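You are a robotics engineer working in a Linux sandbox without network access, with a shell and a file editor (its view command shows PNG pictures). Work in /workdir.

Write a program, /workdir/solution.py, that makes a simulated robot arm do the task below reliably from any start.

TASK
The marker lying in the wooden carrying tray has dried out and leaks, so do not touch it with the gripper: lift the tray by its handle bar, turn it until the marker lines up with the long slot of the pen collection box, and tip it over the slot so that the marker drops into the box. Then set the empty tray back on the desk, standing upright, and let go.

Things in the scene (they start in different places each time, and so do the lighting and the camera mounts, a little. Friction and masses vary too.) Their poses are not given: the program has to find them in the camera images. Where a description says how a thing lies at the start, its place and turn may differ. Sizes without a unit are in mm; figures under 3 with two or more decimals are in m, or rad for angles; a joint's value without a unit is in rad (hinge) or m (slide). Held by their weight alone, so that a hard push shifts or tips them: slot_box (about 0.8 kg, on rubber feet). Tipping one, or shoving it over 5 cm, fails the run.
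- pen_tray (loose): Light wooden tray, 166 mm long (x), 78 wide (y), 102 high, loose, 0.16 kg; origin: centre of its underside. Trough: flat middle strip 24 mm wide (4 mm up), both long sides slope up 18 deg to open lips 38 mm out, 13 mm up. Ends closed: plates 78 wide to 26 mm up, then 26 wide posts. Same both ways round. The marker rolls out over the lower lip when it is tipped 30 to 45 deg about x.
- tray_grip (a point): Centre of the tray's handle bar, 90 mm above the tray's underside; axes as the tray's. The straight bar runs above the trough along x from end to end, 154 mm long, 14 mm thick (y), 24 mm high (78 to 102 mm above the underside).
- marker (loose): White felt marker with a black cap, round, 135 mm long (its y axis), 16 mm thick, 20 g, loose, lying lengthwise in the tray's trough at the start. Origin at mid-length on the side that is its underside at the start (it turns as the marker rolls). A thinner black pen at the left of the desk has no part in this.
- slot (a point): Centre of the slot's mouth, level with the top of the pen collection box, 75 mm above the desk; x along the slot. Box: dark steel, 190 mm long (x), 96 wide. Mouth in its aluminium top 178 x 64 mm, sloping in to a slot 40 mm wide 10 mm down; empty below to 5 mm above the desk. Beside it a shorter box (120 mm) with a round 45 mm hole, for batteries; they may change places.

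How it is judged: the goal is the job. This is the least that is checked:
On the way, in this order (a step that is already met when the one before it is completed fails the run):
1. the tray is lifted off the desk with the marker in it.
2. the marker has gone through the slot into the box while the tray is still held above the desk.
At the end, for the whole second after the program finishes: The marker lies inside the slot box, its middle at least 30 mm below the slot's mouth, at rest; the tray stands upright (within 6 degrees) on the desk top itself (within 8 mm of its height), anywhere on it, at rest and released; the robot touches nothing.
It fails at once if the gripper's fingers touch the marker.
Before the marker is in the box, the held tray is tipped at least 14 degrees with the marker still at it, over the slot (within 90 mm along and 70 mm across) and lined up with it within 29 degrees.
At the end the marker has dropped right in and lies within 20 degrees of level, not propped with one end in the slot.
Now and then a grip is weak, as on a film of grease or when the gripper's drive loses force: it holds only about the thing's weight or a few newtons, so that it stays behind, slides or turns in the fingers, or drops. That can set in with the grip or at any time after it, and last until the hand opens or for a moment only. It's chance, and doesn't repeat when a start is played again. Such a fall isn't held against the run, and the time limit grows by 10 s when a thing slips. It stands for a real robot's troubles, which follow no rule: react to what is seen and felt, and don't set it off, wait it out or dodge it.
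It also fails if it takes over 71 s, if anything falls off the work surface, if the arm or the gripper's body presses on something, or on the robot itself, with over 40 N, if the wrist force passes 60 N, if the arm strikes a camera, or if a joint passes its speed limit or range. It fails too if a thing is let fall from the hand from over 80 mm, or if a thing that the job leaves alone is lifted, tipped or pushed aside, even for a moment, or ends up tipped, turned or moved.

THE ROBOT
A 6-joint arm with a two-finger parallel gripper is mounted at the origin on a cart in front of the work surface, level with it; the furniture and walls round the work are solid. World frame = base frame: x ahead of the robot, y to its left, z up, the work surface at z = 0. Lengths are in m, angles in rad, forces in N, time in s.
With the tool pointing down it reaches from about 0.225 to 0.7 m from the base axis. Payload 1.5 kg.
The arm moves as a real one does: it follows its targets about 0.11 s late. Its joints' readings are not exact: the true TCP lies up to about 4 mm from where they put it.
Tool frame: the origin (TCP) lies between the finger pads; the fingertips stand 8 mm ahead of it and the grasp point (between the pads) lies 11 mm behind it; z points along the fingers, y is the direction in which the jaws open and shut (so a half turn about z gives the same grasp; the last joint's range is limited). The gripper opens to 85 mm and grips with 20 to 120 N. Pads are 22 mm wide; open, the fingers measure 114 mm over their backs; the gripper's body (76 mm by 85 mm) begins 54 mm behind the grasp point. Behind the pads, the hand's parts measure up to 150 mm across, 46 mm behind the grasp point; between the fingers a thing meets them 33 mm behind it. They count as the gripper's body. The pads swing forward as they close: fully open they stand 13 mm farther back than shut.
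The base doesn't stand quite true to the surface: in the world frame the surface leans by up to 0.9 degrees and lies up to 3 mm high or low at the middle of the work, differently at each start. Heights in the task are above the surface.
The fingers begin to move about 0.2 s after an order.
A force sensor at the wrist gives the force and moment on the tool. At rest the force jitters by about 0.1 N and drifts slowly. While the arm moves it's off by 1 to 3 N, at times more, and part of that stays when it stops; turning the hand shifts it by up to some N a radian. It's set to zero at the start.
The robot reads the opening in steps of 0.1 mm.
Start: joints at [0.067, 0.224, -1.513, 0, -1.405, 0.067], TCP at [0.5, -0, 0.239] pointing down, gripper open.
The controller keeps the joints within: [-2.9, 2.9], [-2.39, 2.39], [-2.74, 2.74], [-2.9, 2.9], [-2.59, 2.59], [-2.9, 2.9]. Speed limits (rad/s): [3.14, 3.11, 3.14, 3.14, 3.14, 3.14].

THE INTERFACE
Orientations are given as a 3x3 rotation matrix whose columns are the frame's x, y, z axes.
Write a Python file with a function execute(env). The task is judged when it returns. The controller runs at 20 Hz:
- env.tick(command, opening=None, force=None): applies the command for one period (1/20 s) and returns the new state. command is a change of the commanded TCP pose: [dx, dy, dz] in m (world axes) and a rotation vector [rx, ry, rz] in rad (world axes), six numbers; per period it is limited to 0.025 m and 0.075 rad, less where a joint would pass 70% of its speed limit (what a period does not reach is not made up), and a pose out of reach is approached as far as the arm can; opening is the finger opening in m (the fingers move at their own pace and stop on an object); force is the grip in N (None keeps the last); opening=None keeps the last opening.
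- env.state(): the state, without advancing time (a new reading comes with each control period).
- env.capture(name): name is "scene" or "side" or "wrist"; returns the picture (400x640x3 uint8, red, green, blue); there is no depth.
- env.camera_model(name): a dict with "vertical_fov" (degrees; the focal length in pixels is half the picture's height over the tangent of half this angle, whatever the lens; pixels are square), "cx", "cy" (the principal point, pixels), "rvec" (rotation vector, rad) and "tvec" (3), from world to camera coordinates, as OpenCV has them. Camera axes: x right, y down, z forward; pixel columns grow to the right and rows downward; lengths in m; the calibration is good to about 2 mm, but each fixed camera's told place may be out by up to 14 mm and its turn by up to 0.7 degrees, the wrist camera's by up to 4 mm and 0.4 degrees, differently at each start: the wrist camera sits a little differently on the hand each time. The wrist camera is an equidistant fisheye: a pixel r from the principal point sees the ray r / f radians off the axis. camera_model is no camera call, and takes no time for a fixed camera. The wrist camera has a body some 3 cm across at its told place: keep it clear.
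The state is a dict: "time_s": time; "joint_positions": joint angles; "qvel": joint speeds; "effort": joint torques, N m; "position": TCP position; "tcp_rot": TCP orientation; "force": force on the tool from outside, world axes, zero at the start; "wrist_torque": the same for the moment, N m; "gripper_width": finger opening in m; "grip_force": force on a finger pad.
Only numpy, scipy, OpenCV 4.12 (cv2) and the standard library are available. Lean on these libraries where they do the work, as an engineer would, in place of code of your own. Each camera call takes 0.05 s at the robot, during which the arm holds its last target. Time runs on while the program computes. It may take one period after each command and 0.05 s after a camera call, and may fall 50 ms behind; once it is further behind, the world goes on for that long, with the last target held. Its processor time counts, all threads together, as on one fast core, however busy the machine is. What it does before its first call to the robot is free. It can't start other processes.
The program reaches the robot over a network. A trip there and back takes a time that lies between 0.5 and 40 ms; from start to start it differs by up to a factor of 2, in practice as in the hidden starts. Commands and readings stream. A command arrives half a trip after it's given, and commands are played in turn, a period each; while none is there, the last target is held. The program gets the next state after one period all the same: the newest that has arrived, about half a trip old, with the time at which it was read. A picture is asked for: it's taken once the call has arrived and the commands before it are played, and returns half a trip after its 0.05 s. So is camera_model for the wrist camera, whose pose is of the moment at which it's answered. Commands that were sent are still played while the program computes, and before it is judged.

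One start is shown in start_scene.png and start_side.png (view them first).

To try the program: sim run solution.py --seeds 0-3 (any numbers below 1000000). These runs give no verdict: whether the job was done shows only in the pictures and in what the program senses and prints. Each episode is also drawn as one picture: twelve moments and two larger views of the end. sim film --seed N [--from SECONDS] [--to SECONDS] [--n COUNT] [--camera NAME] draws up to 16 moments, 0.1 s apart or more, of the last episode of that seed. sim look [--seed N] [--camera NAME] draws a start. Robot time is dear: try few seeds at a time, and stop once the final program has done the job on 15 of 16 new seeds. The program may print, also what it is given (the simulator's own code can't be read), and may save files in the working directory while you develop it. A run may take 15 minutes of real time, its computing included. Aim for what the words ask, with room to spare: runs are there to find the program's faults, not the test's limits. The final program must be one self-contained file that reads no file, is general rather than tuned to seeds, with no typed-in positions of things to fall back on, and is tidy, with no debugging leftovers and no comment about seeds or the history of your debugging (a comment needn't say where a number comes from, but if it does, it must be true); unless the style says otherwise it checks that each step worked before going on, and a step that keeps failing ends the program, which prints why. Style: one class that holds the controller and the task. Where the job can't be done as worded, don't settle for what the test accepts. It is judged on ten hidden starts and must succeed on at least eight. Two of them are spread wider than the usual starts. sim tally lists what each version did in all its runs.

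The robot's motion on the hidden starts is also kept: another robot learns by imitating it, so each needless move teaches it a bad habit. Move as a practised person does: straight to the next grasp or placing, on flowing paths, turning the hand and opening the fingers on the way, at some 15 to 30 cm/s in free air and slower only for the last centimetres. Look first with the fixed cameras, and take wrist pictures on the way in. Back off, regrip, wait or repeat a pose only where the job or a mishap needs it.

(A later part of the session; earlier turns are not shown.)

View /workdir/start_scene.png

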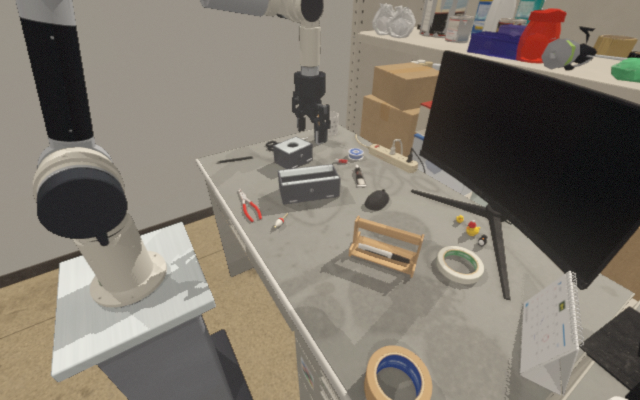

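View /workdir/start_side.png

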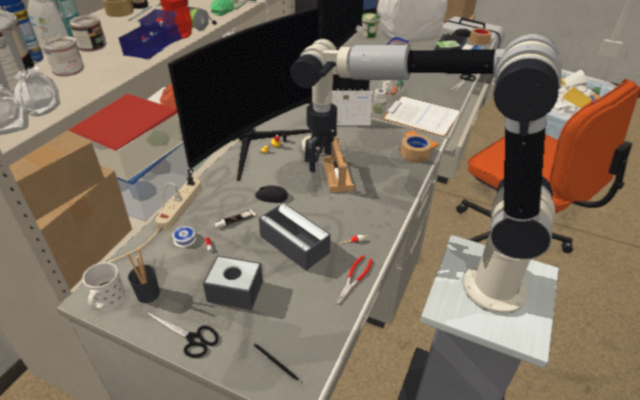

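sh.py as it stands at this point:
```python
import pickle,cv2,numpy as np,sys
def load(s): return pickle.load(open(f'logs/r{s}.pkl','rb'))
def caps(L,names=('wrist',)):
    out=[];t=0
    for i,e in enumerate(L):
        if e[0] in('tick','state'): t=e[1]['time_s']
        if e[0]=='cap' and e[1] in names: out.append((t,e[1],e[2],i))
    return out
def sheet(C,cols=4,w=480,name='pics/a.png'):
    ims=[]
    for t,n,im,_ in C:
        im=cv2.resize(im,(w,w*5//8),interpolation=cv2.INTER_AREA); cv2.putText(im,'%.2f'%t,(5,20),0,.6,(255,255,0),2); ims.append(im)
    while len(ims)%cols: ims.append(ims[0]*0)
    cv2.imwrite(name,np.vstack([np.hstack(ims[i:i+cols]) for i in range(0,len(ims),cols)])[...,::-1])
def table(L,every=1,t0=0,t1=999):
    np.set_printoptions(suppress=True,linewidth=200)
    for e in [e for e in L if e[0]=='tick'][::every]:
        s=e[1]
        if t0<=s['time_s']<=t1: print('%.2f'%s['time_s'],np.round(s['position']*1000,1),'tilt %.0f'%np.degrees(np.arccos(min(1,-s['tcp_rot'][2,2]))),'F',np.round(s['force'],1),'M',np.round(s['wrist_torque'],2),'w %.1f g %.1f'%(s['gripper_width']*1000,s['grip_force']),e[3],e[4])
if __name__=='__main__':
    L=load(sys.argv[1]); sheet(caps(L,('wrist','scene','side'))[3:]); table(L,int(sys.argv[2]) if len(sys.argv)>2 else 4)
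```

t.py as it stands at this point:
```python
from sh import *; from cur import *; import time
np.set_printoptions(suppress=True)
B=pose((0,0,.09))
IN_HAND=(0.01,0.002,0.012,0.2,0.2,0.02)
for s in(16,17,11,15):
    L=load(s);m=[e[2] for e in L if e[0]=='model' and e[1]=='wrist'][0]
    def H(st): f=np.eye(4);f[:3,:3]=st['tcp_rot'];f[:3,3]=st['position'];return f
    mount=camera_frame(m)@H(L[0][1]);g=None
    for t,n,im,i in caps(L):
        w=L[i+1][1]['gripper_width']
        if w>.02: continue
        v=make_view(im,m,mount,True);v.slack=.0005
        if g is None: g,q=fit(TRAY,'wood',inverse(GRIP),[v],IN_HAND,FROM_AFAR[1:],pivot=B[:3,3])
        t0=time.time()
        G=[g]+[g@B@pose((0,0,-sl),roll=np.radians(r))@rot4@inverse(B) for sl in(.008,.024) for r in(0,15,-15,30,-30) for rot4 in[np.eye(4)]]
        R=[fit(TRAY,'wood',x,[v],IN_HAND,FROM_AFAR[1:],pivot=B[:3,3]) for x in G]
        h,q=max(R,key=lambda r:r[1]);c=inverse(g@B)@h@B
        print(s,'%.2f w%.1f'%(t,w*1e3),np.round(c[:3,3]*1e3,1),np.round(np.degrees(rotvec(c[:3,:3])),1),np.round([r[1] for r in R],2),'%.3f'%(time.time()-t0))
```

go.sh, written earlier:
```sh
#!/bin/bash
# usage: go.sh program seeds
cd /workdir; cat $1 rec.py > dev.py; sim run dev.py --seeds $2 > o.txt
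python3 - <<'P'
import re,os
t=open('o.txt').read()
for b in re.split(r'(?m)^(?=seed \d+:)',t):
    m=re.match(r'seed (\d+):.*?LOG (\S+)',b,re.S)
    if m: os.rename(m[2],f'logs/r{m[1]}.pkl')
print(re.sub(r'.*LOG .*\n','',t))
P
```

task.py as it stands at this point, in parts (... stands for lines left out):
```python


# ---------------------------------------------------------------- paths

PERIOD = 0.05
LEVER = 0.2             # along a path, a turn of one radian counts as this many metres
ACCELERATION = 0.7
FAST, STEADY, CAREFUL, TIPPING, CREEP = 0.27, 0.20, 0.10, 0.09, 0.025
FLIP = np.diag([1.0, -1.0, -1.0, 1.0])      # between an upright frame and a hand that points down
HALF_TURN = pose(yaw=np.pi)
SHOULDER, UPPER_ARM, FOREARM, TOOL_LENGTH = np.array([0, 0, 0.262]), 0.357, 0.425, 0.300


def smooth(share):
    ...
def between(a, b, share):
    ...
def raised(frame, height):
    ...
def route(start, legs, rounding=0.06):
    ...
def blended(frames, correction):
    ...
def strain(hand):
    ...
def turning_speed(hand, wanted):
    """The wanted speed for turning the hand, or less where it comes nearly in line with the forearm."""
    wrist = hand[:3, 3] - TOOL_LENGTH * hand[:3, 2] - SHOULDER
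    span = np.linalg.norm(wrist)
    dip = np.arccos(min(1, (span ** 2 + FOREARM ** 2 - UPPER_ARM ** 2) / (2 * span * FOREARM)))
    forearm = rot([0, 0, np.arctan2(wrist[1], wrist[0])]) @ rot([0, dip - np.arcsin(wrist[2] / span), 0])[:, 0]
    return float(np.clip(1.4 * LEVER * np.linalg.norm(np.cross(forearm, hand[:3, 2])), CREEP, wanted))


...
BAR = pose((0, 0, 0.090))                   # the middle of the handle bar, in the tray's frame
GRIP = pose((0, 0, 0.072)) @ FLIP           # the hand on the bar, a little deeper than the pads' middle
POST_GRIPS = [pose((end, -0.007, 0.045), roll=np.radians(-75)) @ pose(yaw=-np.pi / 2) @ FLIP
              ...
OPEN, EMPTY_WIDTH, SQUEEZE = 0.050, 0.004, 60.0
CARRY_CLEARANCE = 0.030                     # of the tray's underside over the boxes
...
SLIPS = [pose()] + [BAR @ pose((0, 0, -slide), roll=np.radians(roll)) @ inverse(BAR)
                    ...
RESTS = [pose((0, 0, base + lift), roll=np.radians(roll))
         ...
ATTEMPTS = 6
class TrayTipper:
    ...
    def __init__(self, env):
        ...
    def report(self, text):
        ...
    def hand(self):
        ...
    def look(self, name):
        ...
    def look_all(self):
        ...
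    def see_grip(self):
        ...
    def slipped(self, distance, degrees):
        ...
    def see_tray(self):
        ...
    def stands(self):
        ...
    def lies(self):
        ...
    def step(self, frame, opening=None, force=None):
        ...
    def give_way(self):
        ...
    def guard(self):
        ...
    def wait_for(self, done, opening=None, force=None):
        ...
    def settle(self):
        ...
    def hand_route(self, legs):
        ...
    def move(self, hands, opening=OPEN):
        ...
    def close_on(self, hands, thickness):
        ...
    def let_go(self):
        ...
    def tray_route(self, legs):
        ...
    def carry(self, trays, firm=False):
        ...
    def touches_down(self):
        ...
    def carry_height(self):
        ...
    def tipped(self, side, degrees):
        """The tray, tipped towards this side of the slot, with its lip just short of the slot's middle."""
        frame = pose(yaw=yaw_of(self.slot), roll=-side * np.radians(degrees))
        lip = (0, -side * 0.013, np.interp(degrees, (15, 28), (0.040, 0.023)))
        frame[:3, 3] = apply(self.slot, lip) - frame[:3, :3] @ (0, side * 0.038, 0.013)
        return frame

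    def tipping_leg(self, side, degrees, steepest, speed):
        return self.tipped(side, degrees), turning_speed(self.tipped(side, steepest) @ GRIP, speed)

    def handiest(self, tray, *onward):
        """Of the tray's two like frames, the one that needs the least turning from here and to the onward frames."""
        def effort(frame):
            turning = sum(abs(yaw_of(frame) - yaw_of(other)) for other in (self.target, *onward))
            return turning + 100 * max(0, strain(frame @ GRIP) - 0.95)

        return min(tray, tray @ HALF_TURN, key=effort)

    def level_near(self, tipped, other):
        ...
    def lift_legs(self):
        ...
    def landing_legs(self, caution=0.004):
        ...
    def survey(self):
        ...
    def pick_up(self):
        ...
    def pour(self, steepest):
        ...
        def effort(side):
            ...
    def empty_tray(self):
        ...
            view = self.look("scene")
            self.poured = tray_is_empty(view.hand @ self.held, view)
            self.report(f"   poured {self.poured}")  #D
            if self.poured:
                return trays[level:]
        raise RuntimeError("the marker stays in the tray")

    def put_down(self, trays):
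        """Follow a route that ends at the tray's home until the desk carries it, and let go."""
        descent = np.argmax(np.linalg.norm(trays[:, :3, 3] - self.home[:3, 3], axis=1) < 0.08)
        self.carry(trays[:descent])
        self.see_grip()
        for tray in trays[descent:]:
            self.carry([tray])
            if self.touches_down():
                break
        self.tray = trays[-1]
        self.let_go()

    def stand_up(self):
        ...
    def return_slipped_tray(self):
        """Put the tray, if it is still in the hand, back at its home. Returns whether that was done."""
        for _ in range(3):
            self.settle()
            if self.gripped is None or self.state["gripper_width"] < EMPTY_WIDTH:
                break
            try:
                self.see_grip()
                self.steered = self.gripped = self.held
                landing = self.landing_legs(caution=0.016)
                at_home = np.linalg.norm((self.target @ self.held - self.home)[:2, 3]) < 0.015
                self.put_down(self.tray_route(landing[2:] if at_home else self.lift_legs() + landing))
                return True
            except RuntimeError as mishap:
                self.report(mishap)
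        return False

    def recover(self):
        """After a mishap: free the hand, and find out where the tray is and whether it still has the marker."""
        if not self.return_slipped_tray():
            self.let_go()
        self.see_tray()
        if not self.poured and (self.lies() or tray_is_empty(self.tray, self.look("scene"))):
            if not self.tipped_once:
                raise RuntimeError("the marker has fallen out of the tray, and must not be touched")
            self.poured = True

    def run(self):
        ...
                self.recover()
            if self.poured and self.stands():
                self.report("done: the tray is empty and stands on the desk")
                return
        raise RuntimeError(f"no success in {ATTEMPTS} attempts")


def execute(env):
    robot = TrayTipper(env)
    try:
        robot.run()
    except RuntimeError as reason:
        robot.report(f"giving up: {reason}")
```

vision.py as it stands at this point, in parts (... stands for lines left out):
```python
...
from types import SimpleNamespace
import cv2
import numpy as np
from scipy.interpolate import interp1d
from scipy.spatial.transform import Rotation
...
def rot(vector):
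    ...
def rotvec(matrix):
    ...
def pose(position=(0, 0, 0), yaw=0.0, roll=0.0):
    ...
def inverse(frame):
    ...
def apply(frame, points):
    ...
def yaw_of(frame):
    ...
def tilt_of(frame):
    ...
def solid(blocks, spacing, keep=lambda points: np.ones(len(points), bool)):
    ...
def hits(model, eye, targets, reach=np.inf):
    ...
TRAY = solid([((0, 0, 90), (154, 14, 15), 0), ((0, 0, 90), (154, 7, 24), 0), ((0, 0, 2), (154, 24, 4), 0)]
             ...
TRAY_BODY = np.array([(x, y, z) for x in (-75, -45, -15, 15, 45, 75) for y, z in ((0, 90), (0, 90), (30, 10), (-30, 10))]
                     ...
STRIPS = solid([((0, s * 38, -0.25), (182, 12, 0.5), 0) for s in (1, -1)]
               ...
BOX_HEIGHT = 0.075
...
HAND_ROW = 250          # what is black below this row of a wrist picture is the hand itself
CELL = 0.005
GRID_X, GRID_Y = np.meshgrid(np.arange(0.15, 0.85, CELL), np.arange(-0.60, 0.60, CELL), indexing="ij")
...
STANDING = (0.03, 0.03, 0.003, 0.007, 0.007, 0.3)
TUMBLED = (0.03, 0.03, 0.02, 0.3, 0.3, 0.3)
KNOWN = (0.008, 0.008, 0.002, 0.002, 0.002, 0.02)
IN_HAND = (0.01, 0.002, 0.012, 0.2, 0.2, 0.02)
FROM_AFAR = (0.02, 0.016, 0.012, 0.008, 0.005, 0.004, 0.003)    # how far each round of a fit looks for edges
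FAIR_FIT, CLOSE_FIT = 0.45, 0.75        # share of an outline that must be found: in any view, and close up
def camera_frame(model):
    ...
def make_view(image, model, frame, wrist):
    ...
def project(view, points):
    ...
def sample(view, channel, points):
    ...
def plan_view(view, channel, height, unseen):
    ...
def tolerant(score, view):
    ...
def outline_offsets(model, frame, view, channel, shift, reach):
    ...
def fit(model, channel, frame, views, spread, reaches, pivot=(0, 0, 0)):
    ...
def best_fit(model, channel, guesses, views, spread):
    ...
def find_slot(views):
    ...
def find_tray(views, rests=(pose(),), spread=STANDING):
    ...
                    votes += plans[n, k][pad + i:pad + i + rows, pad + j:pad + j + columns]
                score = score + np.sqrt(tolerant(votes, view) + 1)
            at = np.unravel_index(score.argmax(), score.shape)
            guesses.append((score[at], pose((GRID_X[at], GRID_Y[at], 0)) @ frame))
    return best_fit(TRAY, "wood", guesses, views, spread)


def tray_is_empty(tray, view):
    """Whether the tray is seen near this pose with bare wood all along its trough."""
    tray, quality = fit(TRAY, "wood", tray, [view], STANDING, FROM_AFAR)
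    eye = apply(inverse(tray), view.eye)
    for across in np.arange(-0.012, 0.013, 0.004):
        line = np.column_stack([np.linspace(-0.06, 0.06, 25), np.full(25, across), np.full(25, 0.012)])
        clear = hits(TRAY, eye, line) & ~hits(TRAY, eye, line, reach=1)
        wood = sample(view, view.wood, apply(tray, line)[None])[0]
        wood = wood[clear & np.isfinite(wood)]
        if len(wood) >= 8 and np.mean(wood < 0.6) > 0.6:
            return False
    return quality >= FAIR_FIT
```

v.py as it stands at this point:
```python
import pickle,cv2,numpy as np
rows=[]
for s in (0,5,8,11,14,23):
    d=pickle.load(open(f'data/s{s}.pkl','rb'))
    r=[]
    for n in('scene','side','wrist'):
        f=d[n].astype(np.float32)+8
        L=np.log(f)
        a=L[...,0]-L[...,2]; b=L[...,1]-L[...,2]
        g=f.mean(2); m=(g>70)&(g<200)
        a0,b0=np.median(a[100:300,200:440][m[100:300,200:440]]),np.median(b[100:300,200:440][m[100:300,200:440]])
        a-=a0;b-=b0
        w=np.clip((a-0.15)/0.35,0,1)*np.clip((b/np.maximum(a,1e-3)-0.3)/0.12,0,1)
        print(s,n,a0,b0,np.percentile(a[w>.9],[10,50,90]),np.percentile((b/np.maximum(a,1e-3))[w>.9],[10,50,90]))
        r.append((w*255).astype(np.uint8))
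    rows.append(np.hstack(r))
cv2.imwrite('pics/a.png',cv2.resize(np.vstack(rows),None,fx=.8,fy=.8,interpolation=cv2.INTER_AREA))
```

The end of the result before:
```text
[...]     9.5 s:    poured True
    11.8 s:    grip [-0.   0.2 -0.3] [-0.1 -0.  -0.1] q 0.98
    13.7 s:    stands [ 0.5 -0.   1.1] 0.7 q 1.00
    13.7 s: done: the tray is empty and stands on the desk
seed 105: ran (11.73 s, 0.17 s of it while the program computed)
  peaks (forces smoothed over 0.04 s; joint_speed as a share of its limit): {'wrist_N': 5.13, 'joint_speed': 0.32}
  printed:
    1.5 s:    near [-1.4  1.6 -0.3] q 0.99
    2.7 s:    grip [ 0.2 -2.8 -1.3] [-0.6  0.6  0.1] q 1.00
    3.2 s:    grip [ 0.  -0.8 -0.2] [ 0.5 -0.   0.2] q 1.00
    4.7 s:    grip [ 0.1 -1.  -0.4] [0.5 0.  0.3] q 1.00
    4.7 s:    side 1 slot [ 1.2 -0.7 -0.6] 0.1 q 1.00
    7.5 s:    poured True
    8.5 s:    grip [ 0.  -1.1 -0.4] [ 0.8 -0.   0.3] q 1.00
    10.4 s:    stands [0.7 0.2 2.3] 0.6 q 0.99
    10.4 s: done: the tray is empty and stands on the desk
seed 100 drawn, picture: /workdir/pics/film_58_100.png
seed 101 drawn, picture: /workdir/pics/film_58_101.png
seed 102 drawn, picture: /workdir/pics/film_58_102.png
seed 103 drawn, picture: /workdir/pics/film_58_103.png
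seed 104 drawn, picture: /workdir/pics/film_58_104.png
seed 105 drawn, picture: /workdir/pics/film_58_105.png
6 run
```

```bash
cd /workdir; python3 - <<'E'
from sh import *
im=np.full((900,1500,3),255,np.uint8)
for k,s in enumerate((100,103,104)):
    S=[e[1] for e in load(s) if e[0] in('tick','state')][1:]
    t=np.array([x['time_s'] for x in S]);P=np.array([x['position'] for x in S]);F=np.array([x['force'] for x in S]);ok=np.r_[True,np.diff(t)>.01];t,P,F=t[ok],P[ok],F[ok]
    v=np.linalg.norm(np.diff(P,axis=0),axis=1)/np.diff(t)
    for tt,y,c in((t[1:],v*800,(255,0,0)),(t,P[:,2]*1000,(0,150,0)),(t,np.linalg.norm(F,axis=1)*10,(0,0,255))):
        cv2.polylines(im,[np.c_[tt*100,k*300+290-y].astype(np.int32)],False,c,1,cv2.LINE_AA)
    cv2.line(im,(0,k*300+290),(1500,k*300+290),(0,0,0))
cv2.imwrite('pics/a.png',im)
E
sim film --seed 103 --from 6.4 --to 8 --n 12 --camera wrist
```

View /workdir/pics/a.png

```text
picture: /workdir/pics/part_0_103.png
```

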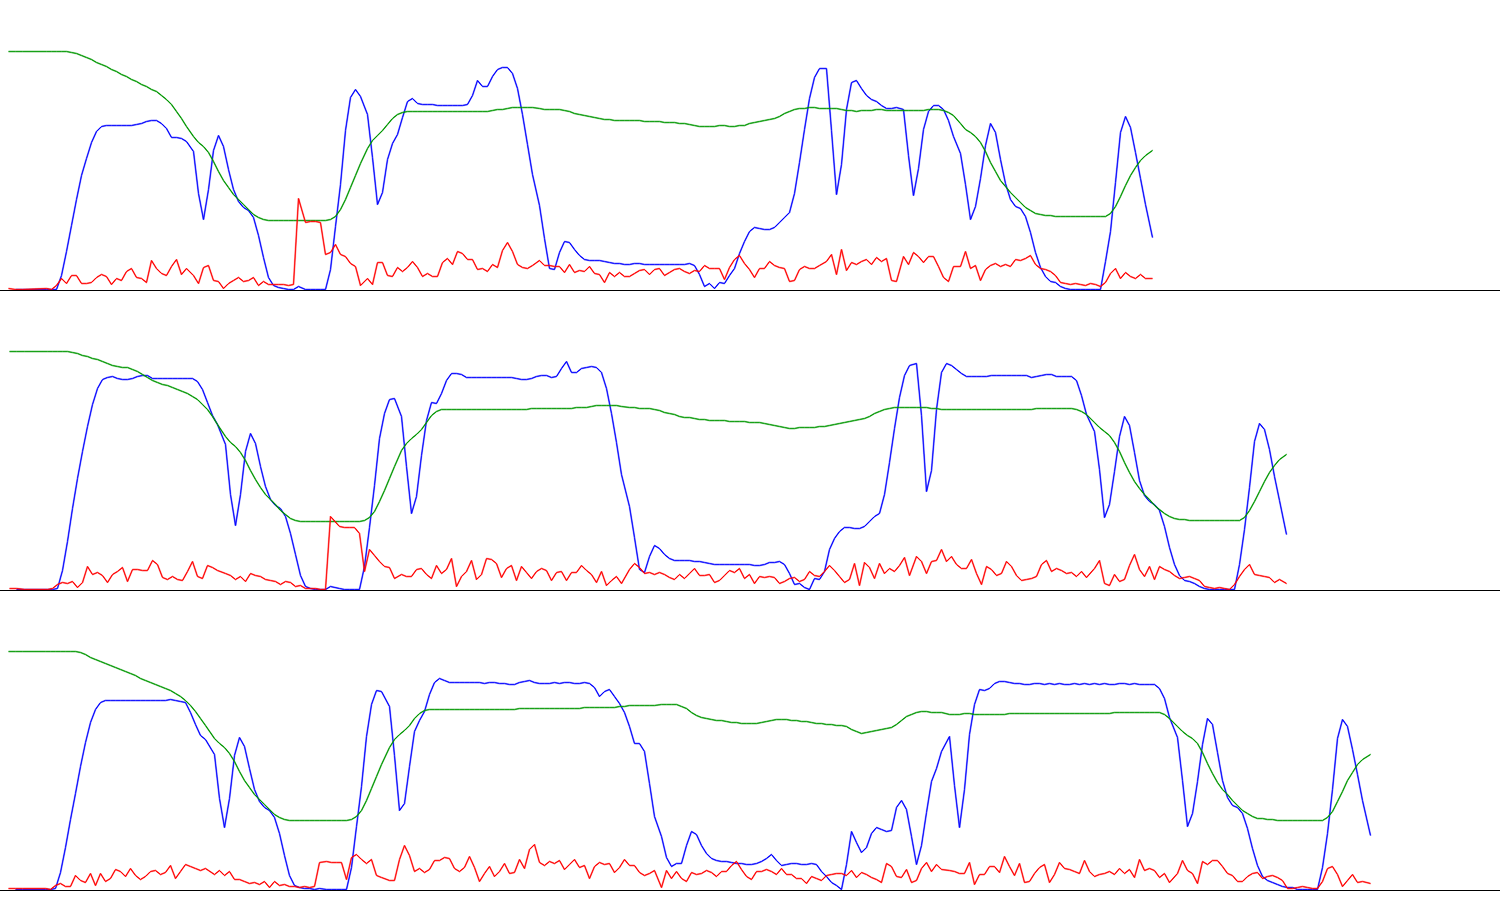

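View /workdir/pics/part_0_103.png

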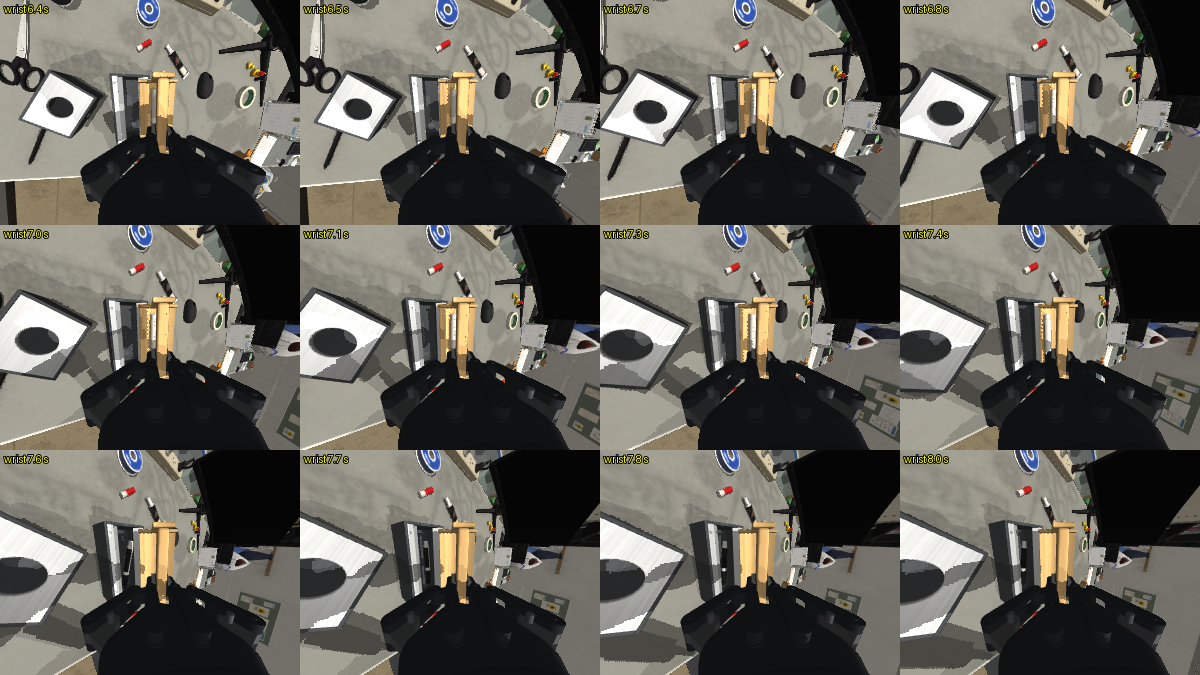

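```bash
cd /workdir; python3 - <<'E'
s=open('task.py').read()
a=s.index('    def pour(');b=s.index('    def put_down(')
s=s[:a]+'''    def pour(self):
        """Carry the tray to the slot and tip it over its lip. Returns the legs that level it again."""
        start = self.target @ self.steered

        def effort(side):
            arm = strain(self.tipped(side, 52) @ GRIP)
            return np.linalg.norm((self.tipped(side, 15) - start)[:3, 3]) + 10 * max(0, arm - 0.93)

        side = min((1, -1), key=effort)
        poised = self.tipped(side, 15)
        trays = self.tray_route(self.lift_legs() + [(self.level_near(poised, start), FAST), (poised, FAST)]
                                + self.tipping_legs(side, (15, 28, 40, 52), TIPPING))
        lifted = np.argmax(trays[:, 2, 3] > self.carry_height() - 0.04)
        over = len(trays) - np.argmax(trays[::-1, 2, 2] > np.cos(np.radians(17)))
        self.carry(trays[:lifted], firm=True)
        self.see_grip()
        if self.slipped(0.006, 5):
            raise RuntimeError("the tray slid in the fingers as it was lifted")
        self.carry(trays[lifted:over], firm=True)

        seen, quality = fit(STRIPS, "grey", self.slot, [self.see_grip()], KNOWN, FROM_AFAR[2:])
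        self.report(f"   side {side} slot {np.round((seen - self.slot)[:3, 3] * 1000, 1)} q {quality:.2f}")  #D
        correction = pose((*(seen - self.slot)[:2, 3], 0)) if quality >= FAIR_FIT else pose()
        self.slot = correction @ self.slot
        trays = blended(trays[over:], correction)
        rolling = np.argmax(trays[:, 2, 2] < np.cos(np.radians(25)))
        self.carry(trays[:rolling], firm=True)
        self.tipped_once = True
        self.carry([*trays[rolling:], trays[-1]], firm=True)

        view = self.see_grip()
        if marker_seen(view.hand @ self.held, view):
            self.report("the marker has not rolled out; tipping further")
            self.carry(self.tray_route(self.tipping_legs(side, (52, 62), TIPPING)), firm=True)
        return self.tipping_legs(side, (52, 40, 28, 15), STEADY) + [(self.level_near(poised, self.home), FAST)]

'''+s[b:]
a=s.index('    def tipping_leg(');b=s.index('    def handiest(')
s=s[:a]+'''    def tipping_legs(self, side, angles, speed):
        """The legs from the first of these angles through the others."""
        return [(self.tipped(side, end), turning_speed(self.tipped(side, max(begin, end)) @ GRIP, speed))
                for begin, end in zip(angles, angles[1:])]

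'''+s[b:]
s=s.replace('''    def put_down(self, trays):
        """Follow a route that ends at the tray's home until the desk carries it, and let go."""
''','''    def put_down(self, legs):
        """Follow legs that end at the tray's home until the desk carries it, and let go."""
        trays = self.tray_route(legs)
''').replace("self.put_down(self.tray_route(landing[2:] if at_home else self.lift_legs() + landing))","self.put_down(landing[2:] if at_home else self.lift_legs() + landing)")
s=s.replace("< 0.08)\n        self.carry(trays[:descent])","< 0.07)\n        self.carry(trays[:descent])")
a=s.index('    def recover(');b=s.index('def execute(')
s=s[:a]+'''    def take_stock(self):
        """With the hand empty: see where the tray is, and whether it still has the marker."""
        self.see_tray()
        if not self.poured:
            view = self.look("scene")
            tray, quality = fit(TRAY, "wood", self.tray, [view], STANDING, FROM_AFAR)
            self.report(f"   scene q {quality:.2f}")  #D
            self.poured = self.lies() or (quality >= FAIR_FIT and not marker_seen(tray, view))
            if self.poured and not self.tipped_once:
                raise RuntimeError("the marker has fallen out of the tray, and must not be touched")

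    def run(self):
        self.survey()
        for _ in range(ATTEMPTS):
            try:
                if self.lies():
                    self.stand_up()
                else:
                    self.pick_up()
                    legs = self.lift_legs() if self.poured else self.pour()
                    self.put_down(legs + self.landing_legs())
            except RuntimeError as mishap:
                self.report(mishap)
                if not self.return_slipped_tray():
                    self.let_go()
            self.take_stock()
            if self.poured and self.stands():
                self.report("done: the tray is empty and stands on the desk")
                return
        raise RuntimeError(f"no success in {ATTEMPTS} attempts")


'''+s[b:]
s=s.replace("0.27, 0.20, 0.10","0.27, 0.18, 0.10").replace("1.4 * LEVER","1.25 * LEVER")
open('task.py','w').write(s)
s=open('vision.py').read()
a=s.index('def tray_is_empty(')
s=s[:a]+'''def marker_seen(tray, view):
    """Whether a long stretch of the trough is covered by something that is neither wood nor black."""
    eye = apply(inverse(tray), view.eye)
    for across in np.arange(-0.012, 0.013, 0.004):
        line = np.column_stack([np.linspace(-0.06, 0.06, 25), np.full(25, across), np.full(25, 0.012)])
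        wood, grey = (sample(view, channel, apply(tray, line)[None])[0] for channel in (view.wood, view.grey))
        clear = hits(TRAY, eye, line) & ~hits(TRAY, eye, line, reach=1) & np.isfinite(wood)
        white = (wood[clear] < 0.5) & (grey[clear] > 50)
        if white.sum() >= max(4, 0.4 * clear.sum()):
            return True
    return False
'''
open('vision.py','w').write(s)
E
cat vision.py task.py > cur.py
cat > t.py <<'E'
from sh import *; from vision import *; import glob
n=0;bad=[]
for s in range(28):
    d=pickle.load(open(f'data/s{s}.pkl','rb'))
    V=[make_view(d[n],d[n+'_m'],camera_frame(d[n+'_m']),n=='wrist') for n in('scene','side','wrist')]
    T,q=find_tray(V);S,r=find_slot(V[1:]);T2,q2=fit(TRAY,'wood',T,V[:1],STANDING,FROM_AFAR)
    print(s,'%.2f %.2f %.2f'%(q,r,q2),marker_seen(T2,V[0]),end=' | ')
E
python3 t.py; echo;  ./go.sh cur.py 106-109
rm -f cnt/*; (cat cur.py inj.py; echo "WHEN=[0.0,0.5,2.0,5.6]; TICKS=10; GAP=0.03") > drop.py; ./go.sh drop.py 24-27
```

```text
0 0.91 1.00 1.00 True | 1 0.97 0.97 0.98 True | 2 0.70 0.99 1.00 True | 3 0.97 0.99 1.00 True | 4 0.90 0.94 1.00 True | 5 0.82 0.98 0.98 True | 6 0.97 0.88 0.98 True | 7 0.97 0.92 1.00 True | 8 0.97 1.00 1.00 True | 9 0.87 0.88 1.00 True | 10 0.96 0.92 1.00 True | 11 0.68 1.00 0.99 True | 12 0.89 0.98 1.00 True | 13 0.79 0.97 1.00 True | 14 0.95 0.92 0.99 True | 15 0.89 0.97 0.96 True | 16 0.91 0.97 1.00 True | 17 0.84 1.00 0.91 True | 18 0.99 0.90 1.00 True | 19 0.99 0.95 0.97 True | 20 0.97 0.99 0.96 True | 21 0.94 0.98 1.00 True | 22 0.98 0.98 1.00 True | 23 0.89 1.00 1.00 True | 24 0.95 0.99 1.00 True | 25 0.99 1.00 0.99 True | 26 0.92 0.98 1.00 True | 27 0.96 0.93 1.00 True | 
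seed 106: ran (15.08 s, 0.23 s of it while the program computed)
  peaks (forces smoothed over 0.04 s; joint_speed as a share of its limit): {'wrist_N': 4.68, 'joint_speed': 0.49}
  printed:
    2.1 s:    near [ 1.4  0.1 -0.4] q 0.96
    3.3 s:    grip [-1.6 -0.2 -0.9] [ 0.1 -0.8  0. ] q 0.91
    3.8 s:    grip [ 0.   0.  -0.2] [-0.1 -0.   0.1] q 0.95
    6.6 s:    grip [ 0.1 -0.3 -0.7] [0.1 0.1 0.1] q 0.88
    6.6 s:    side -1 slot [-1.7 -2.  -0.2] q 1.00
    8.3 s:    grip [ 0.2 -0.4 -1.9] [0. 0. 0.] q 0.95
    11.8 s:    grip [ 0.  -0.1 -0.3] [-0.2 -0.  -0. ] q 0.92
    13.7 s:    stands [0.4 1.  1.4] 1.0 q 0.93
    13.8 s:    scene q 0.85
    13.8 s: done: the tray is empty and stands on the desk
seed 107: ran (14.89 s, 0.2 s of it while the program computed)
  peaks (forces smoothed over 0.04 s; joint_speed as a share of its limit): {'wrist_N': 6.87, 'joint_speed': 0.51}
  printed:
    2.1 s:    near [-1.   1.6 -0.6] q 0.98
    3.2 s:    grip [-0.5 -1.1 -1.9] [0.6 0.1 0.2] q 1.00
    3.7 s:    grip [-0.  -0.2  0.1] [-0.1 -0.   0.1] q 1.00
    6.5 s:    grip [-0.   0.   0.1] [-0.2 -0.1  0.1] q 1.00
    6.5 s:    side -1 slot [-0.1 -1.7 -0.8] q 0.98
    8.1 s:    grip [ 0.1  0.2 -0.4] [-0.6 -0.2  0.4] q 1.00
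    11.7 s:    grip [-0.1 -0.1  0. ] [-0.4 -0.1  0.2] q 1.00
    13.5 s:    stands [0.4 0.7 1.1] 0.7 q 0.97
    13.6 s:    scene q 1.00
    13.6 s: done: the tray is empty and stands on the desk
seed 108: ran (18.96 s, 0.19 s of it while the program computed)
  peaks (forces smoothed over 0.04 s; joint_speed as a share of its limit): {'wrist_N': 5.67, 'joint_speed': 0.32}
  printed:
    1.8 s:    near [ 2.   3.2 -0.6] q 0.97
    3.0 s:    grip [-0.3  0.7 -1.2] [ 0.1 -0.2 -0.1] q 1.00
    3.5 s:    grip [ 0.1 -0.  -0.4] [-0.2 -0.   0.1] q 0.98
    4.7 s: the grip has lost its force
    5.0 s:    grip [ 0.6  0.  -2.1] [-0.5  0.3 -0.1] q 1.00
    6.4 s:    grip [-0.6  0.1  1.7] [-0.1 -0.2  0. ] q 0.97
    8.7 s:    stands [0.7 0.3 2.3] 0.7 q 0.97
    8.7 s:    scene q 1.00
    8.8 s:    near [-0.1 -0.1  0.1] q 0.94
    10.1 s:    grip [-0.7  0.7 -0.4] [ 0.1 -0.2 -0.1] q 1.00
    10.5 s:    grip [ 0.1 -0.  -0.2] [-0.2 -0.2  0. ] q 1.00
    12.0 s:    grip [ 0.5 -0.1 -1.9] [-0.2  0.2 -0. ] q 1.00
    12.0 s:    side 1 slot [-0.7 -1.5 -0.9] q 1.00
    13.6 s:    grip [ 0.2  0.  -0.6] [-0.3  0.2  0. ] q 0.93
    15.7 s:    grip [ 0.   0.1 -0.3] [-0.5  0.  -0.1] q 0.97
    17.6 s:    stands [0.8 0.1 1.1] 0.7 q 0.96
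    17.6 s:    scene q 1.00
    17.6 s: done: the tray is empty and stands on the desk
seed 109: ran (13.45 s, 0.18 s of it while the program computed)
  peaks (forces smoothed over 0.04 s; joint_speed as a share of its limit): {'wrist_N': 8.03, 'joint_speed': 0.43}
  printed:
    1.9 s:    near [ 3.8  1.9 -0.4] q 0.98
    3.0 s:    grip [ 0.2 -3.  -0.6] [-0.7  0.4 -0.3] q 1.00
    3.5 s:    grip [-0.  -0.8 -0.1] [ 0.5 -0.1  0.2] q 1.00
    5.7 s:    grip [-0.  -0.8  0.3] [ 0.4 -0.1  0.2] q 1.00
    5.7 s:    side -1 slot [-1.7 -2.7 -0.4] q 0.98
    7.3 s:    grip [ 0.1 -0.9 -0.4] [ 0.6 -0.   0.2] q 1.00
    10.2 s:    grip [ 0.1 -0.9 -0.7] [ 0.6 -0.   0.2] q 1.00
    12.1 s:    stands [0.4 0.2 2.1] 0.3 q 0.97
    12.1 s:    scene q 1.00
    12.1 s: done: the tray is empty and stands on the desk
seed 106 drawn, picture: /workdir/pics/film_62_106.png
seed 107 drawn, picture: /workdir/pics/film_62_107.png
seed 108 drawn, picture: /workdir/pics/film_62_108.png
seed 109 drawn, picture: /workdir/pics/film_62_109.png
4 run

seed 24: ran (18.99 s, 0.64 s of it while the program computed)
  peaks (forces smoothed over 0.04 s; joint_speed as a share of its limit): {'wrist_N': 6.2, 'joint_speed': 0.34}
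  printed:
    1.8 s:    near [-2.4  2.2 -1.7] q 0.99
    2.9 s:    grip [-1.3  2.5 -1.9] [ 0.6 -0.9  0.4] q 1.00
    inject at 4.88
    3.4 s:    grip [-0.   0.3  0. ] [-0.3 -0.1 -0.1] q 1.00
    5.4 s: the grip has lost its force
    5.7 s:    grip [ 3.1 -2.5 -4.3] [-28.   10.1   2.5] q 0.38
    5.8 s: the tray dropped out of the fingers
    6.9 s:    stands [0. 0. 0.] 0.0 q 0.00
    7.1 s:    found [5.720e+02 1.682e+02 4.000e-01] 1.1 yaw -0 q 0.78
    7.6 s:    scene q 0.71
    8.4 s:    near [-0.5 -0.1 -0.4] q 0.96
    9.5 s:    grip [-1.1  2.5  0.8] [ 0.2 -0.4 -0.2] q 0.96
    9.9 s:    grip [-0.   0.4  0.5] [-0.1 -0.   0. ] q 1.00
    11.0 s:    grip [ 0.1  0.4 -1.6] [-0.2 -0.1 -0.1] q 1.00
    11.0 s:    side -1 slot [-0.7 -0.2  0.2] q 0.96
    12.6 s:    grip [ 0.2  0.4 -2.3] [-0.1  0.   0.5] q 1.00
    15.8 s:    grip [ 0.1  0.3 -2. ] [-0.1  0.   0.5] q 1.00
    17.6 s:    stands [0.2 0.2 1.3] 1.2 q 0.99
    17.7 s:    scene q 1.00
    17.7 s: done: the tray is empty and stands on the desk
seed 25: ran (35.02 s, 1.56 s of it while the program computed)
  peaks (forces smoothed over 0.04 s; joint_speed as a share of its limit): {'wrist_N': 39.78, 'joint_speed': 0.7}
  printed:
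    2.9 s:    near [ 0.4 -5.2  0. ] q 0.92
    4.0 s:    grip [-0.9  2.1 -0.5] [ 0.8 -0.4  0.3] q 1.00
    inject at 9.57
    4.4 s:    grip [0.1 0.4 0. ] [-0.4  0.1 -0.1] q 1.00
    7.4 s:    grip [ 0.3  0.5 -1.8] [-0.6  0.1 -0.2] q 1.00
    7.4 s:    side 1 slot [-0.7 -4.  -1.5] q 1.00
    9.0 s:    grip [ 0.3 -0.  -2.3] [-0.7  0.1 -0. ] q 0.81
    10.6 s: the tray dropped out of the fingers
    12.0 s:    stands [0. 0. 0.] 0.0 q 0.00
    12.2 s:    found [608.  143.9  59.9] 90.1 yaw -15 q 0.97
    12.7 s:    scene q 0.99
    22.8 s:    stands [0. 0. 0.] 0.0 q 0.00
    23.0 s:    found [ 419.1 -362.7   46.2] 108.2 yaw -177 q 0.94
    33.0 s:    stands [-20.5  -8.8   2.8] 13.4 q 0.14
    33.2 s:    found [ 1.710e+02 -3.185e+02  3.000e-01] 3.6 yaw 89 q 0.15
    33.2 s: giving up: the tray can't be found in the pictures
seed 26: ran (16.87 s, 0.18 s of it while the program computed)
  peaks (forces smoothed over 0.04 s; joint_speed as a share of its limit): {'wrist_N': 7.59, 'joint_speed': 0.34}
  printed:
    2.3 s:    near [ 6.2 -0.  -1.7] q 1.00
    3.4 s:    grip [ 0.   0.6 -1.5] [-0.2  0.1 -0. ] q 1.00
    inject at 3.38
    3.9 s:    grip [ -1.9  -1.9 -22.5] [ 0.4 -0.3 -0.1] q 1.00
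    3.9 s: the tray slid in the fingers as it was lifted
    4.1 s:    grip [ -3.7  -3.6 -51.5] [-0.1 -0.1 -0.1] q 0.99
    4.2 s:    grip [ 0.3  0.1 -0.5] [ 0.1  0.1 -0.1] q 0.99
    4.4 s: the tray dropped out of the fingers
    5.7 s:    stands [-4.8  4.  -0.3] 0.2 q 0.99
    5.8 s:    scene q 0.78
    6.2 s:    near [ 0.2 -0.3 -1.1] q 0.99
    7.4 s:    grip [ 0.4  0.6 -0.7] [-0.2  0.1 -0.1] q 1.00
    7.8 s:    grip [-0.   0.1  0.3] [ 0.1 -0.   0. ] q 1.00
    9.6 s:    grip [ 0.2  0.2 -0.8] [-0.   0.1 -0.1] q 1.00
    9.6 s:    side 1 slot [ 1.1  0.9 -0.9] q 0.94
    11.2 s:    grip [ 0.1  0.3 -1.1] [ 0.2  0.1 -0.1] q 0.97
    13.6 s:    grip [-0.   0.1  0. ] [ 0.3  0.1 -0.1] q 1.00
    15.5 s:    stands [1.  0.1 2.6] 0.3 q 1.00
    15.6 s:    scene q 0.84
    15.6 s: done: the tray is empty and stands on the desk
seed 27: ran (8.31 s, 0.59 s of it while the program computed)
  peaks (forces smoothed over 0.04 s; joint_speed as a share of its limit): {'wrist_N': 6.69, 'joint_speed': 0.21}
  printed:
    2.5 s:    near [-0.4  1.5 -2.1] q 0.99
    3.6 s:    grip [-0.9 -2.1 -2.3] [0.1 0.4 0. ] q 1.00
    inject at 4.14
    4.2 s:    grip [-0.  -0.4 -0.1] [-0.1 -0.1  0.1] q 1.00
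    4.7 s: the grip has lost its force
    5.1 s:    grip [ 0.6  1.9 -6.9] [10.9 -0.5  0. ] q 0.35
    5.1 s: the tray dropped out of the fingers
    6.3 s:    stands [0. 0. 0.] 0.0 q 0.00
    6.5 s:    found [ 590.2 -293.1   40.8] 107.8 yaw 135 q 0.96
    7.0 s:    scene q 1.00
    7.0 s: giving up: the marker has fallen out of the tray, and must not be touched
seed 24 drawn, picture: /workdir/pics/film_66_24.png
seed 25 drawn, picture: /workdir/pics/film_66_25.png
seed 26 drawn, picture: /workdir/pics/film_66_26.png
seed 27 drawn, picture: /workdir/pics/film_66_27.png
4 run
```

```bash
cd /workdir; python3 -c "
from sh import *
table(load(108),2,4.2,7.8);print();table(load(25),5,14,23)"; sim film --seed 25 --from 14 --to 34 --n 16 --camera scene
```

View /workdir/pics/part_1_25.png

```text
4.25 [ 572.3 -136.   178.1] tilt 0 F [-0.5 -0.9 -1.6] M [-0.04 -0.01 -0.  ] w 13.3 g 58.4 None None
4.35 [ 568.3 -120.7  178.2] tilt 1 F [ 0.4 -1.  -2.2] M [-0.03 -0.01  0.01] w 13.3 g 57.1 None None
4.45 [ 563.3 -102.4  178.7] tilt 2 F [-0.6  0.1 -0.8] M [-0.01 -0.03  0.  ] w 13.7 g 24.9 None None
4.55 [557.5 -80.5 179.7] tilt 4 F [ 1.2  0.9 -2.1] M [ 0.03 -0.02  0.  ] w 13.7 g 24.5 None None
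4.65 [551.  -55.6 181.2] tilt 7 F [ 2.  -1.4  0. ] M [0.14 0.01 0.  ] w 13.7 g 24.4 None None
4.75 [545.5 -33.2 182. ] tilt 10 F [ 0.5  2.5 -2.8] M [ 0.42  0.05 -0.01] w 13.7 g 24.4 None None
4.85 [544.4 -26.  182. ] tilt 11 F [ 0.1  0.6 -2.4] M [0.32 0.01 0.01] w 13.7 g 24.4 None None
4.95 [544.8 -26.9 182. ] tilt 11 F [ 0.2 -0.7 -2.1] M [ 0.18 -0.01  0.01] w 13.7 g 24.4 None None
5.12 [544.5 -27.  181.2] tilt 11 F [ 0.   0.3 -2.4] M [0.27 0.02 0.  ] w 13.7 g 24.4 None None
5.22 [543.9 -28.3 181.1] tilt 11 F [-0.1  0.6 -1.9] M [ 0.24 -0.03  0.02] w 13.7 g 24.4 None None
5.32 [541.8 -31.2 179.3] tilt 8 F [-0.6  0.3 -2.5] M [0.23 0.08 0.  ] w 13.7 g 24.4 None None
5.42 [544.8 -40.1 182.1] tilt 5 F [ 1.4  0.  -3.6] M [0.16 0.   0.01] w 13.7 g 24.4 None None
5.52 [548.9 -55.1 186.3] tilt 2 F [-0.2 -1.8 -1.4] M [ 0.05  0.01 -0.  ] w 13.7 g 24.4 None None
5.62 [553.5 -73.5 186.4] tilt 1 F [ 2.1  0.5 -1.8] M [-0.01  0.01  0.  ] w 13.7 g 24.4 None None
5.72 [558.4 -91.6 185.3] tilt 1 F [-0.   0.7 -3.6] M [-0.    0.02  0.  ] w 13.7 g 24.4 None None
5.82 [ 563.6 -109.2  184.5] tilt 1 F [ 1.3  0.5 -1.7] M [0.   0.01 0.01] w 13.7 g 24.4 None None
5.92 [ 569.  -126.9  183.9] tilt 1 F [ 1.1 -0.8 -2.7] M [ 0.01  0.   -0.  ] w 13.7 g 24.4 None None
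6.02 [ 574.3 -144.6  183.3] tilt 1 F [ 1.2  0.1 -0.8] M [-0.    0.02 -0.  ] w 13.7 g 24.4 None None
6.12 [ 579.8 -162.3  182.1] tilt 1 F [ 0.1  0.4 -2.2] M [-0.    0.   -0.01] w 13.7 g 24.4 None None
6.22 [ 584.5 -178.5  177.3] tilt 1 F [-0.1 -0.7 -2.7] M [-0.05 -0.05 -0.  ] w 13.7 g 24.4 None None
6.32 [ 586.  -189.6  166.8] tilt 1 F [ 0.7  0.7 -2.3] M [-0.06  0.02 -0.  ] w 13.7 g 24.4 None None
6.48 [ 591.1 -197.   148.1] tilt 1 F [ 1.   0.4 -1.4] M [-0.01  0.02  0.  ] w 13.7 g 24.4 None None
6.58 [ 591.9 -197.7  132.4] tilt 1 F [ 1.4 -0.1 -1.9] M [-0.04  0.    0.01] w 13.7 g 24.4 None None
6.68 [ 590.8 -197.1  115.3] tilt 1 F [ 0.2 -0.5 -1.5] M [ 0.01  0.02 -0.  ] w 13.7 g 24.4 None None
6.78 [ 590.5 -197.1  103. ] tilt 1 F [ 0.5  0.1 -2.2] M [0.   0.02 0.  ] w 13.7 g 24.4 None None
6.88 [ 590.6 -197.2   93. ] tilt 1 F [ 1.4  0.2 -2.9] M [-0.   -0.    0.01] w 13.7 g 24.4 None None
6.98 [ 590.1 -197.2   86.1] tilt 1 F [ 0.1  0.3 -2.5] M [ 0.    0.01 -0.  ] w 13.7 g 24.4 None None
7.08 [ 590.2 -197.3   83.1] tilt 1 F [ 0.2 -0.3 -1.7] M [ 0.    0.01 -0.  ] w 13.7 g 24.4 None None
7.18 [ 590.5 -197.4   80.9] tilt 1 F [ 0.   0.1 -1.2] M [-0.    0.02 -0.  ] w 13.7 g 24.4 None None
7.28 [ 590.4 -197.3   78.3] tilt 1 F [ 0.6  0.1 -1.5] M [0.01 0.   0.  ] w 13.7 g 24.4 None None
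7.38 [ 590.3 -197.3   75.6] tilt 1 F [ 0.3  0.1 -1.3] M [-0.    0.01  0.  ] w 13.7 g 24.4 None None
7.48 [ 590.2 -197.3   73. ] tilt 1 F [-0.1 -0.  -1.6] M [ 0.01  0.01 -0.  ] w 13.7 g 24.4 None None
7.58 [ 590.1 -197.3   71.1] tilt 1 F [-1.  -0.7  3. ] M [-0.    0.08 -0.  ] w 13.7 g 25.1 None None
7.68 [ 590.4 -197.5   70.5] tilt 1 F [-0.8 -0.9  2.7] M [-0.01  0.11  0.01] w 13.7 g 24.7 0.05 None
7.78 [ 590.5 -197.5   70.1] tilt 1 F [-0.4 -0.9  2.6] M [-0.06  0.04  0.01] w 13.7 g 24.5 0.05 None

14.07 [526.7  55.2 208.5] tilt 13 F [-0.8 -0.4  0.1] M [ 0.03 -0.16  0.  ] w 50.0 g 0.0 0.05 None
14.32 [531.2  66.9 198.2] tilt 16 F [0.5 1.1 1.1] M [-0.03 -0.19  0.  ] w 50.0 g 0.0 0.05 None
14.57 [534.   78.1 188.5] tilt 20 F [0.8 0.7 0.9] M [-0.11 -0.21 -0.  ] w 50.0 g 0.0 0.05 None
14.82 [540.4  88.9 177.7] tilt 23 F [ 0.2 -0.2 -1.4] M [-0.19 -0.18  0.01] w 50.0 g 0.0 0.05 None
15.07 [541.9  93.9 163.1] tilt 24 F [0.1 0.6 0.4] M [-0.23 -0.17 -0.  ] w 50.0 g 0.0 0.05 None
15.32 [536.8  98.5 137.9] tilt 24 F [-0.8 -0.1  0. ] M [-0.23 -0.16  0.01] w 50.0 g 0.0 0.05 None
15.57 [530.3 108.2 112.4] tilt 24 F [ 0.3 -1.2 -0.2] M [-0.22 -0.17 -0.  ] w 50.0 g 0.0 0.05 None
15.82 [524.  116.8  89.3] tilt 24 F [-0.2 -0.1  0. ] M [-0.22 -0.16  0.01] w 50.0 g 0.0 0.05 None
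16.07 [521.5 120.1  80.3] tilt 24 F [-0.1  0.1  0.2] M [-0.23 -0.16 -0.  ] w 46.5 g 0.0 None None
16.32 [521.7 120.1  80.3] tilt 24 F [-0.5 -0.7  0.1] M [-0.29 -0.14  0.03] w 9.2 g 0.0 None None
16.57 [521.6 120.1  80.3] tilt 24 F [ 1.   0.4 -1.3] M [-0.29 -0.25 -0.03] w 4.9 g 60.3 None None
16.82 [519.6 120.4 113.9] tilt 25 F [-1.   0.8 -0.3] M [-0.24 -0.15 -0.01] w 4.9 g 60.2 None None
17.07 [515.8 104.1 154.4] tilt 23 F [ 0.6  2.2 -1.3] M [-0.2  -0.12  0.  ] w 4.9 g 60.3 None None
17.32 [510.   57.3 175.7] tilt 19 F [-0.1  1.2 -1.9] M [-0.14 -0.13 -0.01] w 4.9 g 60.3 None None
17.57 [493.8  -3.5 176.4] tilt 16 F [ 0.7 -0.5 -0.8] M [-0.06 -0.13 -0.  ] w 4.9 g 60.3 None None
17.82 [479.5 -64.5 176.5] tilt 15 F [ 1.3  0.6 -1.4] M [ 0.06 -0.14  0.  ] w 4.9 g 60.2 None None
18.07 [ 465.7 -125.6  176.4] tilt 18 F [ 0.7  0.6 -0.3] M [ 0.17 -0.13  0.  ] w 4.9 g 60.2 None None
18.32 [ 451.8 -186.8  176.4] tilt 22 F [1.5 0.4 0.1] M [ 0.28 -0.13 -0.  ] w 4.9 g 60.2 None None
18.57 [ 437.9 -248.   176.4] tilt 28 F [-1.4  1.5 -0.9] M [ 0.41 -0.12 -0.  ] w 4.9 g 60.3 None None
18.82 [ 424.  -309.4  176.5] tilt 35 F [ 1.9 -0.  -1.7] M [ 0.49 -0.1  -0.01] w 4.9 g 60.3 None None
19.07 [ 410.4 -371.   179.5] tilt 41 F [-0.4 -1.  -1.3] M [ 0.58 -0.09 -0.01] w 4.9 g 60.3 None None
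19.32 [ 398.  -426.2  170.6] tilt 48 F [-0.4 -0.8  0.3] M [ 0.62 -0.06 -0.02] w 4.9 g 60.3 None None
19.57 [ 393.2 -448.4  134.8] tilt 50 F [-0.7  0.  -0.1] M [ 0.67 -0.07 -0.01] w 4.9 g 60.3 None None
19.82 [ 393.5 -449.3   93.4] tilt 50 F [ 0.2 -0.5 -1. ] M [ 0.71 -0.08 -0.  ] w 4.9 g 60.3 None None
20.07 [ 391.9 -448.9   76.3] tilt 50 F [ 1.   1.1 -0.6] M [ 0.77 -0.12  0.03] w 4.9 g 60.5 None None
20.32 [ 390.9 -448.8   68.2] tilt 50 F [-0.   1.  -1.4] M [ 0.77 -0.12  0.02] w 4.9 g 60.5 None None
20.57 [ 390.6 -448.7   61.3] tilt 50 F [ 0.5  1.1 -1.2] M [ 0.76 -0.13  0.02] w 4.9 g 60.5 None None
20.82 [ 390.5 -448.8   55.1] tilt 50 F [-0.1  3.   6. ] M [ 0.08  0.23 -0.14] w 4.9 g 61.4 None None
21.07 [ 390.9 -449.3   54.7] tilt 50 F [-1.3  1.9 10.6] M [-0.76  0.57 -0.24] w 4.9 g 61.7 0.05 None
21.32 [ 390.6 -449.    54.2] tilt 50 F [-0.2  0.6 -0.7] M [ 0.61 -0.13 -0.  ] w 38.2 g 0.0 0.05 None
21.57 [ 391.  -441.8   60.4] tilt 50 F [-0.2 -0.7 -1.7] M [ 0.62 -0.15  0.01] w 50.0 g 0.4 0.05 None
21.82 [ 396.9 -411.4   90.8] tilt 47 F [-1.5  0.9 -2. ] M [ 0.62 -0.13 -0.  ] w 50.0 g 0.4 0.05 None
22.07 [ 402.4 -393.7  131.6] tilt 35 F [ 0.3  1.7 -2.6] M [ 0.45 -0.11  0.  ] w 50.0 g 0.2 0.05 None
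22.32 [ 403.1 -393.2  170.2] tilt 20 F [-0.1  0.  -0.8] M [ 0.25 -0.07 -0.  ] w 50.0 g 0.0 0.05 None
22.57 [ 404.6 -394.4  208.6] tilt 6 F [-0.6  1.1  1.4] M [ 0.05 -0.01  0.  ] w 50.0 g 0.0 0.05 None
picture: /workdir/pics/part_1_25.png
```

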